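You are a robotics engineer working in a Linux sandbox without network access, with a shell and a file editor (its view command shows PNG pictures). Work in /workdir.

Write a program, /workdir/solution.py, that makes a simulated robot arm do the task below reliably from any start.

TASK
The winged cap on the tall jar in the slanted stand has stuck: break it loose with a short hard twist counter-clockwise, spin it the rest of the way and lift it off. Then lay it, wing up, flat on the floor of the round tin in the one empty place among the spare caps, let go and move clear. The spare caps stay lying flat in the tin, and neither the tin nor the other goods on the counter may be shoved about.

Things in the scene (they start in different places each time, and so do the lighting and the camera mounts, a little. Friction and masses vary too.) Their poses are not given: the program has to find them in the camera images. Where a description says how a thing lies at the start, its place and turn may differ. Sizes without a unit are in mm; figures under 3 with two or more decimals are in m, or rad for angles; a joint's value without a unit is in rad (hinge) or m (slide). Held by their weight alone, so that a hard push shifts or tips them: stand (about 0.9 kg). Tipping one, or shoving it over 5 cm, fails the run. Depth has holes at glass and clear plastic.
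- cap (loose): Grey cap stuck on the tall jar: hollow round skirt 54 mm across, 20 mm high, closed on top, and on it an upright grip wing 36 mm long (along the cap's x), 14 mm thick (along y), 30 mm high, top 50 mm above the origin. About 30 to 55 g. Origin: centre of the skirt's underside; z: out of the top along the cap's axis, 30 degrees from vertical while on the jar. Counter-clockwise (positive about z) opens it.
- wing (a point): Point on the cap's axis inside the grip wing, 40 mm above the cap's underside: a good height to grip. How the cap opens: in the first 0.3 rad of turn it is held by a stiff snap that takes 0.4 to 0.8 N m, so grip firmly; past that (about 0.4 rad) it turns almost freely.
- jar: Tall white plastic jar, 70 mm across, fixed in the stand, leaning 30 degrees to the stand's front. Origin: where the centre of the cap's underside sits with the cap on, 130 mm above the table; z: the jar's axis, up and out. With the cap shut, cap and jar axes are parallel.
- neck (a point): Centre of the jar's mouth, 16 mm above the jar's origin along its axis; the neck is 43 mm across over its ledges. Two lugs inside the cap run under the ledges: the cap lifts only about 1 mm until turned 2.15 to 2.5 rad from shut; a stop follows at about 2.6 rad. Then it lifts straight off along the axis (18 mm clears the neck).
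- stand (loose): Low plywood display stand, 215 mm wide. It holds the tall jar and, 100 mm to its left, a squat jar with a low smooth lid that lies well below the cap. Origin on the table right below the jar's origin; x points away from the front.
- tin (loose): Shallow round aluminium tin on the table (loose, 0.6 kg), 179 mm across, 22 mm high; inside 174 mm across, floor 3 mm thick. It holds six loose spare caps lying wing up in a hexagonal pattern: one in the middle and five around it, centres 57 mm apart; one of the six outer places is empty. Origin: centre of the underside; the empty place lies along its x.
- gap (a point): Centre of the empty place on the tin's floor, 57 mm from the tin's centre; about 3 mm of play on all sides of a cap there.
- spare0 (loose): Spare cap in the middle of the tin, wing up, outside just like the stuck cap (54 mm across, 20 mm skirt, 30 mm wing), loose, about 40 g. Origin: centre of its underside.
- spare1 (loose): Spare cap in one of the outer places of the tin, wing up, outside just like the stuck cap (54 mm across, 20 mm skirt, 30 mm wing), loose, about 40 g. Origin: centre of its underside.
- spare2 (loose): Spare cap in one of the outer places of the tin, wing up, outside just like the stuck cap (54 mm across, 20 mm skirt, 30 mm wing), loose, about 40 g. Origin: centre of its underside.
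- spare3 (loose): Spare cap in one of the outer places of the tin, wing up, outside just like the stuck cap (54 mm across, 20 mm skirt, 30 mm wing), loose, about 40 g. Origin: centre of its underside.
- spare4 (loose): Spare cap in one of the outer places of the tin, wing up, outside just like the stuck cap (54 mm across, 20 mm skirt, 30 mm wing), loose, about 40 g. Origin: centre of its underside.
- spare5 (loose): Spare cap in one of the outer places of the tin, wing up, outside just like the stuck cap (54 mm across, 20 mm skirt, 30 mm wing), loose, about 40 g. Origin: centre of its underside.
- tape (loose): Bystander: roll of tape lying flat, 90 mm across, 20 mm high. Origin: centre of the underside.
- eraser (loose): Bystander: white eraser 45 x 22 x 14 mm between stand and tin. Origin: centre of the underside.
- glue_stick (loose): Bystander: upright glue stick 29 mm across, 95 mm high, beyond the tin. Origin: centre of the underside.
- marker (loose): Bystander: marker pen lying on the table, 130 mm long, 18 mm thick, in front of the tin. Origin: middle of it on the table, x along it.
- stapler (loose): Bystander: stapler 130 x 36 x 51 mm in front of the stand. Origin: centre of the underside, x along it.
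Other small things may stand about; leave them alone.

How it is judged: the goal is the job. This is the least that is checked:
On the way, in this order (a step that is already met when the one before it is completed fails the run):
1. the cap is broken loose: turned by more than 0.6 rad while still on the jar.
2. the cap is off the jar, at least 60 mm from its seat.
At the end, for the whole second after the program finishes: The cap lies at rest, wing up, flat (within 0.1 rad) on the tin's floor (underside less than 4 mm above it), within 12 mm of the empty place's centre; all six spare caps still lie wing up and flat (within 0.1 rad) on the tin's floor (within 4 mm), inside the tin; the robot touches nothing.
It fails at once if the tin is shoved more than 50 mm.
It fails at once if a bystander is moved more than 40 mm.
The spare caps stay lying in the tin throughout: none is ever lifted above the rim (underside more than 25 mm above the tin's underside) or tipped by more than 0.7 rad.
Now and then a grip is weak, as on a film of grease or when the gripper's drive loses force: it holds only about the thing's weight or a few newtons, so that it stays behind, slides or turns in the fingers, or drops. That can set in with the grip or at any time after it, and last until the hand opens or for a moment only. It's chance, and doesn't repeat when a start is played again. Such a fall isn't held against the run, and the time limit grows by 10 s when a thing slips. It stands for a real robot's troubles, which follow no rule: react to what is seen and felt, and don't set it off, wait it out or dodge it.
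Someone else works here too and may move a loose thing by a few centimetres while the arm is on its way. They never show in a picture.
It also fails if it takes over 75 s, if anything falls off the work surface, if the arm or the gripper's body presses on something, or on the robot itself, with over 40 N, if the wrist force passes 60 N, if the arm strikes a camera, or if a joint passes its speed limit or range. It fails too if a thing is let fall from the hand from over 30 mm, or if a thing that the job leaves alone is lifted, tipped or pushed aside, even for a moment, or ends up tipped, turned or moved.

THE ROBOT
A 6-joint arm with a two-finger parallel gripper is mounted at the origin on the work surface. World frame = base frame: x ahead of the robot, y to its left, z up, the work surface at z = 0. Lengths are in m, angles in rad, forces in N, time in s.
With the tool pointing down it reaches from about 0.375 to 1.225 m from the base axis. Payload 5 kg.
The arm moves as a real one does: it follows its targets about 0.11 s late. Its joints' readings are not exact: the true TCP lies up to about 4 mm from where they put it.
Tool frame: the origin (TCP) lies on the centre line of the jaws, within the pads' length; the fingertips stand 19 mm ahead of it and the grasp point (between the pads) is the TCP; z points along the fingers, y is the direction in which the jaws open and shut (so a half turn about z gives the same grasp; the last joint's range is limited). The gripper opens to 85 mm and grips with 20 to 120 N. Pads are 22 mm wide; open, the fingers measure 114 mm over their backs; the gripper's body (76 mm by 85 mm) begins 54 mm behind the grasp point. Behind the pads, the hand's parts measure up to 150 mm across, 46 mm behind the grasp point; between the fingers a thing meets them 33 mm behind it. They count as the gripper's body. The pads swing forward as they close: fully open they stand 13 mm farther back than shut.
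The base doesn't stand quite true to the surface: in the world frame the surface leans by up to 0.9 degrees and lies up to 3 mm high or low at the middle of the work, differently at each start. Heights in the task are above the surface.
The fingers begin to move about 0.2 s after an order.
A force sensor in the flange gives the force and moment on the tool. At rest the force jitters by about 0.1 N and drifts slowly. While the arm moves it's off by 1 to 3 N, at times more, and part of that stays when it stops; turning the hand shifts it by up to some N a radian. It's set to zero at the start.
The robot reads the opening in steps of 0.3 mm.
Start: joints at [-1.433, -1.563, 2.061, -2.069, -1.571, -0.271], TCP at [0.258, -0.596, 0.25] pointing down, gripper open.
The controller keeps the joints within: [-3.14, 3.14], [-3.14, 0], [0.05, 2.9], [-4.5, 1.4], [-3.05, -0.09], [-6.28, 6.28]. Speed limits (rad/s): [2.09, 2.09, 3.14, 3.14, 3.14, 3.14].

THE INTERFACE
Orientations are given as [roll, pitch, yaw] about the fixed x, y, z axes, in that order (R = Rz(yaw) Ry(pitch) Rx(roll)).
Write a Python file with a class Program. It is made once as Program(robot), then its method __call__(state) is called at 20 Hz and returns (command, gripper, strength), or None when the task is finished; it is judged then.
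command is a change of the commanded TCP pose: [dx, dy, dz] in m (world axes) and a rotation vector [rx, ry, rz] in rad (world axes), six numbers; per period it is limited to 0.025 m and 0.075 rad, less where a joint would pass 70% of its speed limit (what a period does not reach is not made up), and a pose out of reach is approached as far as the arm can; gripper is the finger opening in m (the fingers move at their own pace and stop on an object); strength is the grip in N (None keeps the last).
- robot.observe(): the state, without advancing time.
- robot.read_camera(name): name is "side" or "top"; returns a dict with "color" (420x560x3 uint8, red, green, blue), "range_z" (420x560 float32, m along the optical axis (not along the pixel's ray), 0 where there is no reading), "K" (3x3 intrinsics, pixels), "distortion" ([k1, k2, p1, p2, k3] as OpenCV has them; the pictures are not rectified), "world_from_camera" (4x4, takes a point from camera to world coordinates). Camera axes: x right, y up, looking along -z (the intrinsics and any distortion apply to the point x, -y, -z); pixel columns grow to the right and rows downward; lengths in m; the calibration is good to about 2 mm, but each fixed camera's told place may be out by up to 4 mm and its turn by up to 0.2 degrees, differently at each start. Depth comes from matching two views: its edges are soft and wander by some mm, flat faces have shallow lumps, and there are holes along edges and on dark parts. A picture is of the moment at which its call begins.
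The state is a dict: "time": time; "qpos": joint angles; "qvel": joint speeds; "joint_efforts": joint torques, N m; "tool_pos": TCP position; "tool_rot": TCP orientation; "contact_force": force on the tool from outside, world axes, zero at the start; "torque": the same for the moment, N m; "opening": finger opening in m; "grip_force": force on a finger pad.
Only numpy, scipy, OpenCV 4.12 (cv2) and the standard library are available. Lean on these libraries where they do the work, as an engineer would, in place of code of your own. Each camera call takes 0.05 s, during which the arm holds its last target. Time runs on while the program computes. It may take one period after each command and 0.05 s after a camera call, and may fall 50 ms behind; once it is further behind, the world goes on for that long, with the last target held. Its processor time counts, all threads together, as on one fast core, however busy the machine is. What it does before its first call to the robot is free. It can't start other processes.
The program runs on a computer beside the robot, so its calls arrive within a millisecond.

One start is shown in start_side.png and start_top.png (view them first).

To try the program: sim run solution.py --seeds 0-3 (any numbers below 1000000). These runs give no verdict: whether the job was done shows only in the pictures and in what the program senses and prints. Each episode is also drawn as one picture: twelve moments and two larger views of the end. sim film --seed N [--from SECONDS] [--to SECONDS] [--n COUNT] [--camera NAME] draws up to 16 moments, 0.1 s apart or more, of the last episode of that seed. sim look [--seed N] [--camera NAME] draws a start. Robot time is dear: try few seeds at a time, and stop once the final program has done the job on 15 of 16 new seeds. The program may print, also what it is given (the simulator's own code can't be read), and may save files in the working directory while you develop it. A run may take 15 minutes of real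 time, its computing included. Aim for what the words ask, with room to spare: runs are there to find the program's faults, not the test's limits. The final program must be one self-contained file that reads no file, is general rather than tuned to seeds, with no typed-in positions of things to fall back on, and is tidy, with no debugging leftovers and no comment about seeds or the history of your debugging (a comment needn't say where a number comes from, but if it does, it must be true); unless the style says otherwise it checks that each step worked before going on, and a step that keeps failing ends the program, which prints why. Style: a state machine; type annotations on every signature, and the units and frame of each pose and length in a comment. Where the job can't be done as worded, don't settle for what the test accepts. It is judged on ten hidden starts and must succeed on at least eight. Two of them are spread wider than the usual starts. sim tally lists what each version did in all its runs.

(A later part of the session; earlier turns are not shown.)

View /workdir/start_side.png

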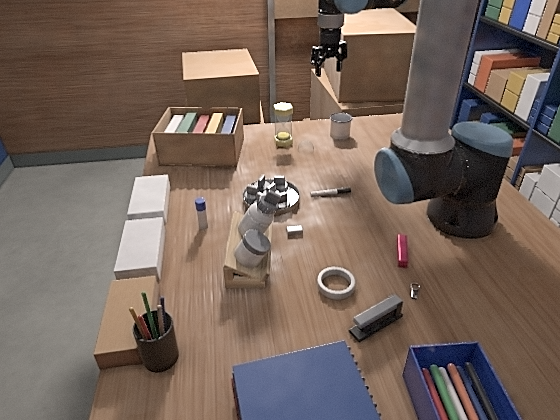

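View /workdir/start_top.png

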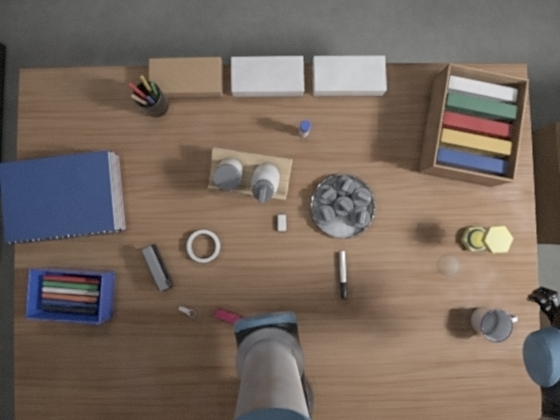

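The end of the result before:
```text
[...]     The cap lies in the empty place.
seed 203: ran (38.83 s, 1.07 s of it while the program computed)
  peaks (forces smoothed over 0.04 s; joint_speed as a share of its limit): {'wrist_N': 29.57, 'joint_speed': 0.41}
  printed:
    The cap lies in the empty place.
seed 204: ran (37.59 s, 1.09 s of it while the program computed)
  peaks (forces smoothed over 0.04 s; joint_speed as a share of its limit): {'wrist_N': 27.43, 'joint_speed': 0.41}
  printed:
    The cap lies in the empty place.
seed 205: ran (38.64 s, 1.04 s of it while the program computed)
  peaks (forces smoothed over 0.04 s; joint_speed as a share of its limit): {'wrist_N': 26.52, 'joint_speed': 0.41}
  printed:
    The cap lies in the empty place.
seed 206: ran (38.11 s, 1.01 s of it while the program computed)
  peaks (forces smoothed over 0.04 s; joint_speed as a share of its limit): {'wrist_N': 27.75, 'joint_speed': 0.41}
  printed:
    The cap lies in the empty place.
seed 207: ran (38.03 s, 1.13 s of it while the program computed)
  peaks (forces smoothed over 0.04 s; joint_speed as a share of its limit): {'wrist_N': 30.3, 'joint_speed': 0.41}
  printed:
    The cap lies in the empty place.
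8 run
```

```bash
cd /workdir; sim run solution.py --seeds 208-215 | grep -v drawn; python3 - <<'E'
import cv2,glob,numpy as np,os
t=[];sd=[]
for s in range(200,216):
    im=cv2.imread(max(glob.glob(f'pics/film_*_{s}.png'),key=os.path.getmtime))
    a=im[675+90:675+340,130:470].copy();b=im[675+140:675+390,600+150:600+490]
    cv2.putText(a,str(s),(3,18),0,.6,(0,255,255),2);t.append(np.hstack([a,b[:,:290]]))
for k in(0,1): cv2.imwrite(f'pics/{"ab"[k]}.png',cv2.resize(np.vstack([np.hstack(t[i:i+2]) for i in range(8*k,8*k+8,2)]),None,fx=1.6,fy=1.6,interpolation=cv2.INTER_CUBIC))
E
```

View /workdir/pics/a.png

View /workdir/pics/b.png

```text
seed 208: ran (45.69 s, 1.69 s of it while the program computed)
  peaks (forces smoothed over 0.04 s; joint_speed as a share of its limit): {'wrist_N': 27.42, 'joint_speed': 0.41}
  printed:
    29.0 s, CARRY: the tin has moved -> FIND_TIN
    The cap lies in the empty place.
seed 209: ran (38.38 s, 1.02 s of it while the program computed)
  peaks (forces smoothed over 0.04 s; joint_speed as a share of its limit): {'wrist_N': 24.94, 'joint_speed': 0.41}
  printed:
    The cap lies in the empty place.
seed 210: ran (38.21 s, 1.16 s of it while the program computed)
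  peaks (forces smoothed over 0.04 s; joint_speed as a share of its limit): {'wrist_N': 33.41, 'joint_speed': 0.41}
  printed:
    The cap lies in the empty place.
seed 211: ran (38.01 s, 1.06 s of it while the program computed)
  peaks (forces smoothed over 0.04 s; joint_speed as a share of its limit): {'wrist_N': 26.39, 'joint_speed': 0.41}
  printed:
    The cap lies in the empty place.
seed 212: ran (38.28 s, 1.23 s of it while the program computed)
  peaks (forces smoothed over 0.04 s; joint_speed as a share of its limit): {'wrist_N': 27.34, 'joint_speed': 0.41}
  printed:
    The cap lies in the empty place.
seed 213: ran (47.25 s, 1.5 s of it while the program computed)
  peaks (forces smoothed over 0.04 s; joint_speed as a share of its limit): {'wrist_N': 25.62, 'joint_speed': 0.41}
  printed:
    30.2 s, CARRY: the tin has moved -> FIND_TIN
    The cap lies in the empty place.
seed 214: ran (39.05 s, 1.1 s of it while the program computed)
  peaks (forces smoothed over 0.04 s; joint_speed as a share of its limit): {'wrist_N': 26.62, 'joint_speed': 0.41}
  printed:
    The cap lies in the empty place.
seed 215: ran (38.77 s, 1.02 s of it while the program computed)
  peaks (forces smoothed over 0.04 s; joint_speed as a share of its limit): {'wrist_N': 28.6, 'joint_speed': 0.41}
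  printed:
    The cap lies in the empty place.
8 run
```

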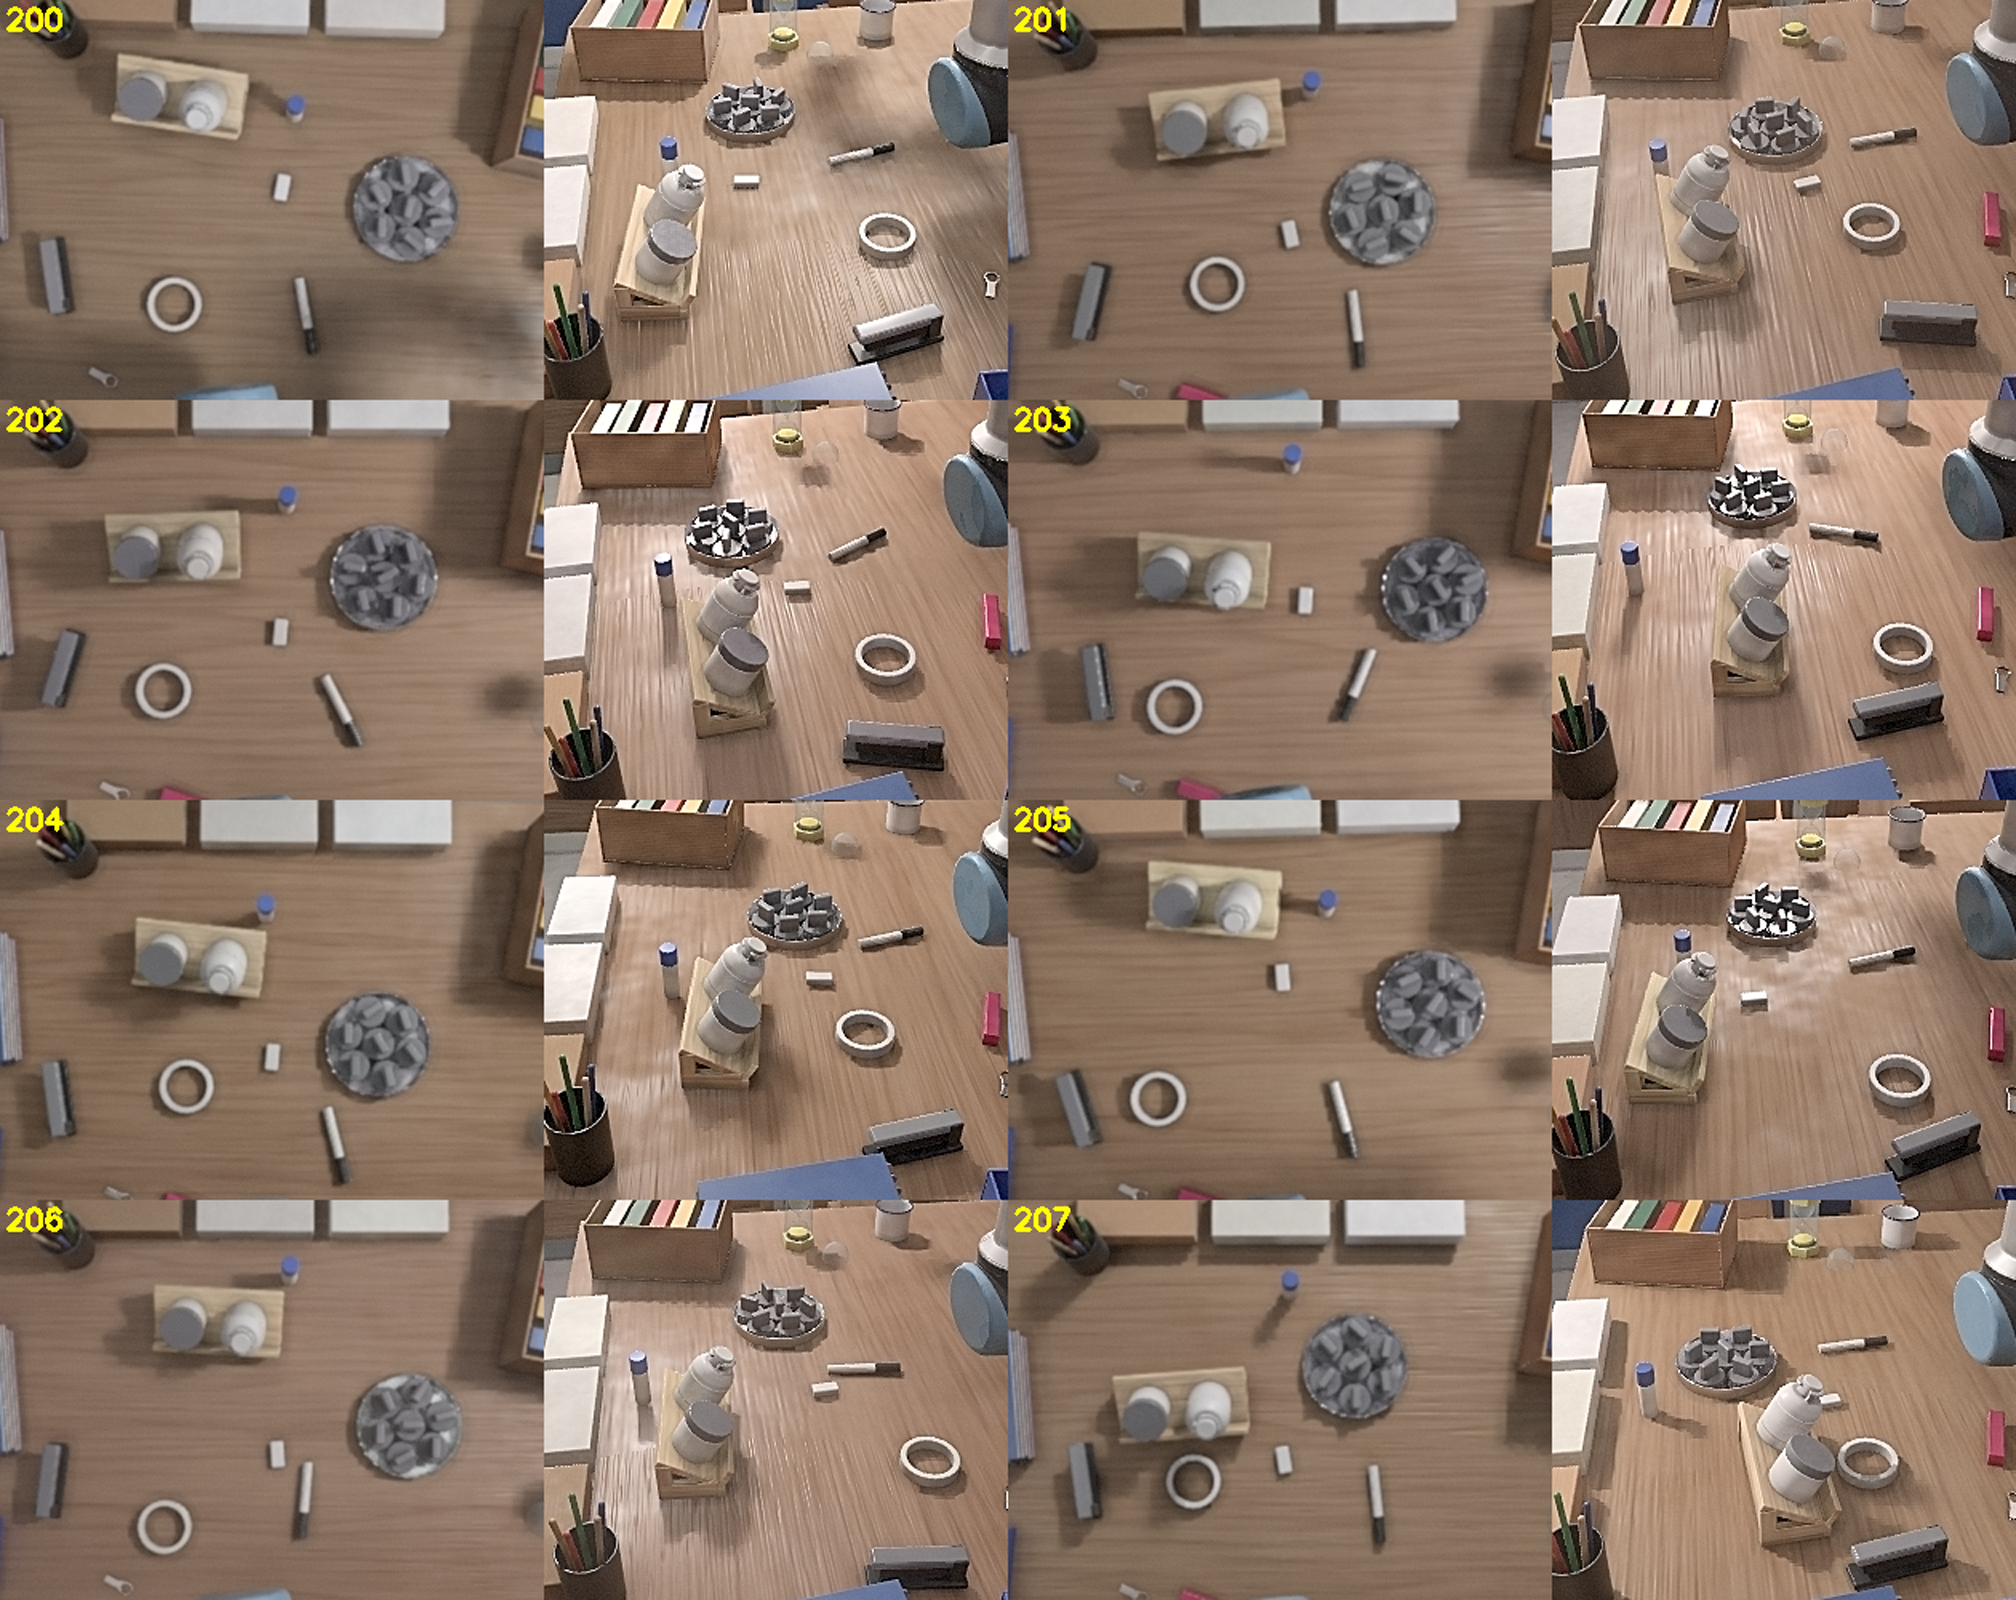

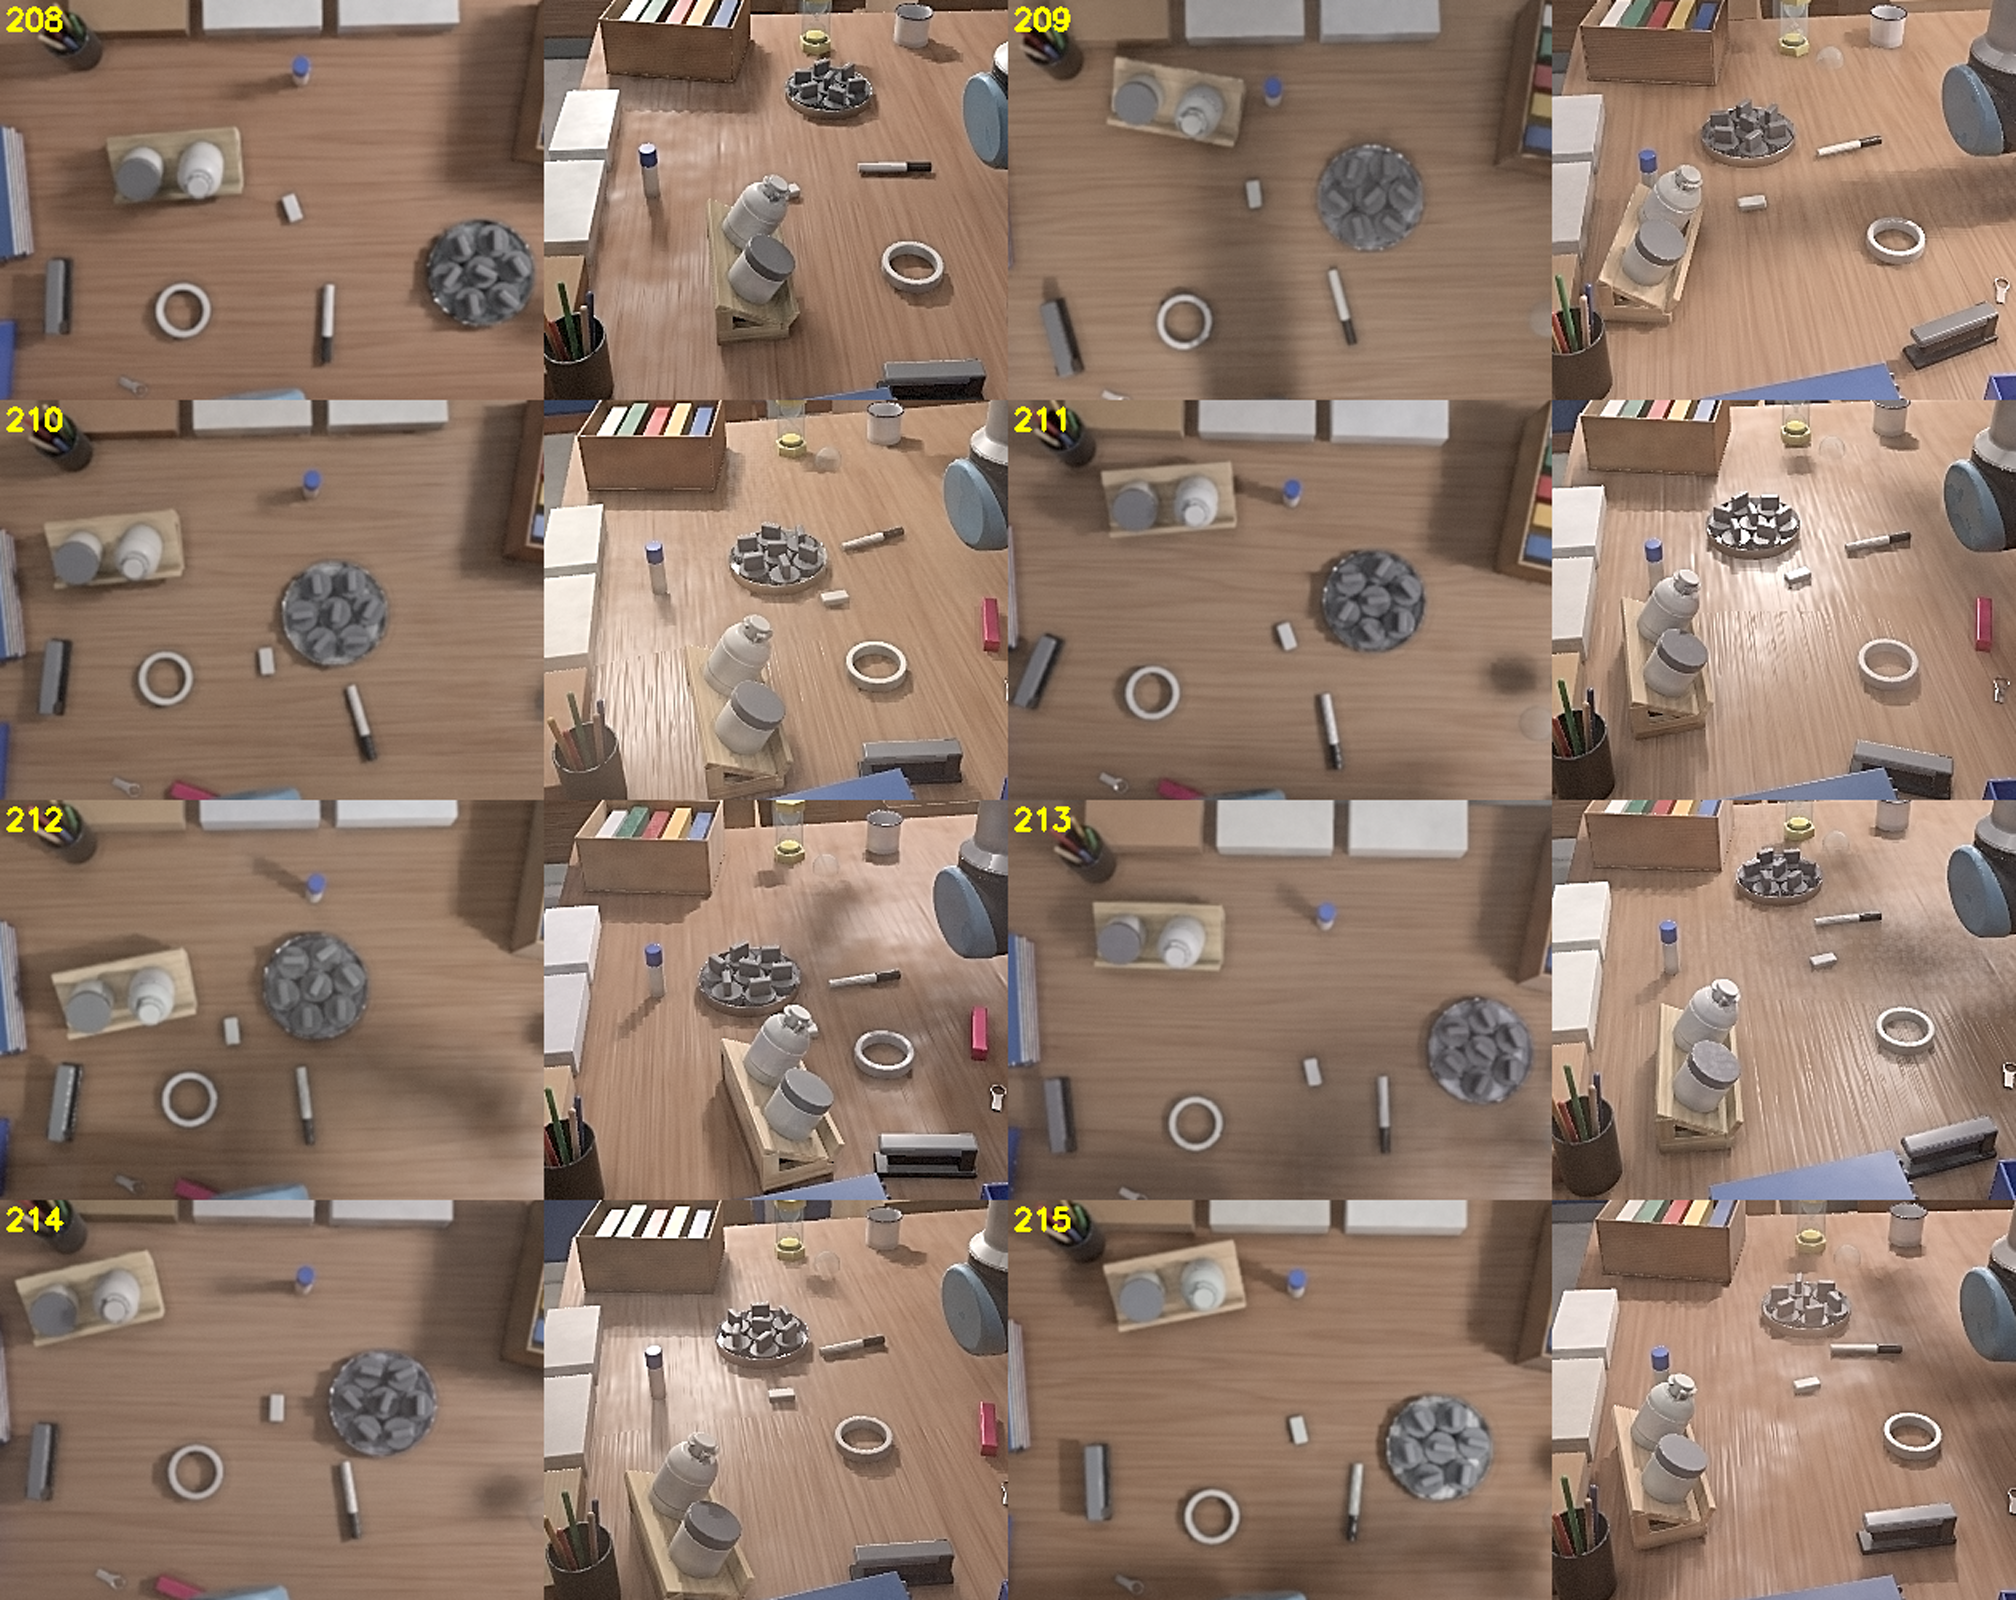

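```bash
cd /workdir; python3 - <<'E'
import cv2,glob,numpy as np,os,ast
r=[]
for s in (208,213):
    im=cv2.imread(max(glob.glob(f'pics/film_*_{s}.png'),key=os.path.getmtime))
    r.append(np.hstack([cv2.resize(im[y+60:y+130,x+110:x+200],None,fx=5,fy=5,interpolation=cv2.INTER_CUBIC) for x,y in((0,0),(600,225),(900,450))]))
cv2.imwrite('pics/a.png',np.vstack(r))
t=ast.parse(open('solution.py').read())
print('unannotated',[f.name for f in ast.walk(t) if isinstance(f,ast.FunctionDef) and (f.returns is None or any(a.annotation is None and a.arg!='self' for a in f.args.args))])
E
grep -n "print(\|open(\|seed" solution.py; wc -l solution.py; rm -f program.py; sim tally | tail -15
```

View /workdir/pics/a.png

```text
unannotated []
547:        print(f"{self.arm.state['time']:.1f} s, {self.state.name}: {reason} -> {then.name}")
829:            print("The cap lies in the empty place.")
855 solution.py
versions 1-1: 6 runs
version 2, dev/exp.py: 2 runs, on seeds 0-1; peak wrist force 62 N, highest fall 0 mm, largest shift of a thing to be left alone 97 mm
version 3, dev/dbg.py: 3 runs, on seeds 0,2-3; peak wrist force 22 N, highest fall 0 mm, largest shift of a thing to be left alone 0 mm
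version 4, dev/dbg.py: 2 runs, on seeds 0,4; peak wrist force 28 N, highest fall 0 mm, largest shift of a thing to be left alone 0 mm
version 5, dev/dbg.py: 5 runs, on seeds 5-9; peak wrist force 29 N, highest fall 0 mm, largest shift of a thing to be left alone 0 mm
version 6, dev/dbg.py: 5 runs, on seeds 5-9; peak wrist force 29 N, highest fall 19 mm, largest shift of a thing to be left alone 0 mm
version 7, dev/dbg.py: 3 runs, on seeds 3-4,6; peak wrist force 28 N, highest fall 0 mm, largest shift of a thing to be left alone 0 mm
version 8, dev/dbg.py: 1 runs, on seeds 5; peak wrist force 27 N, highest fall 0 mm, largest shift of a thing to be left alone 1 mm
version 9, solution.py: 8 runs, on seeds 100-107; peak wrist force 33 N, highest fall 0 mm, largest shift of a thing to be left alone 0 mm
version 10, dev/dbg.py: 1 runs, on seeds 103; peak wrist force 30 N, highest fall 0 mm, largest shift of a thing to be left alone 0 mm
version 11, dev/dbg.py: 2 runs, on seeds 0,103; peak wrist force 31 N, highest fall 0 mm, largest shift of a thing to be left alone 0 mm
version 12, dev/dbg.py: 1 runs, on seeds 103; peak wrist force 29 N, highest fall 0 mm, largest shift of a thing to be left alone 0 mm
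version 13, solution.py as it stands: 16 runs, on seeds 200-215; peak wrist force 33 N, highest fall 0 mm, largest shift of a thing to be left alone 0 mm
```

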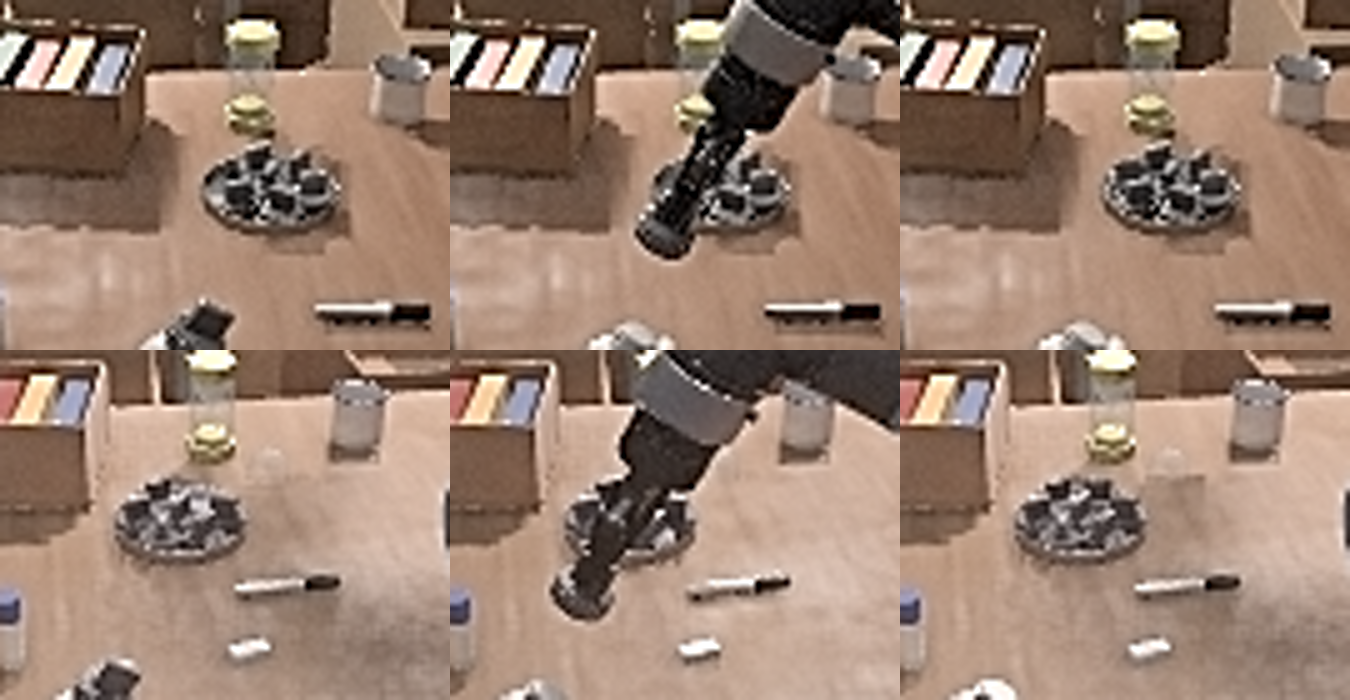

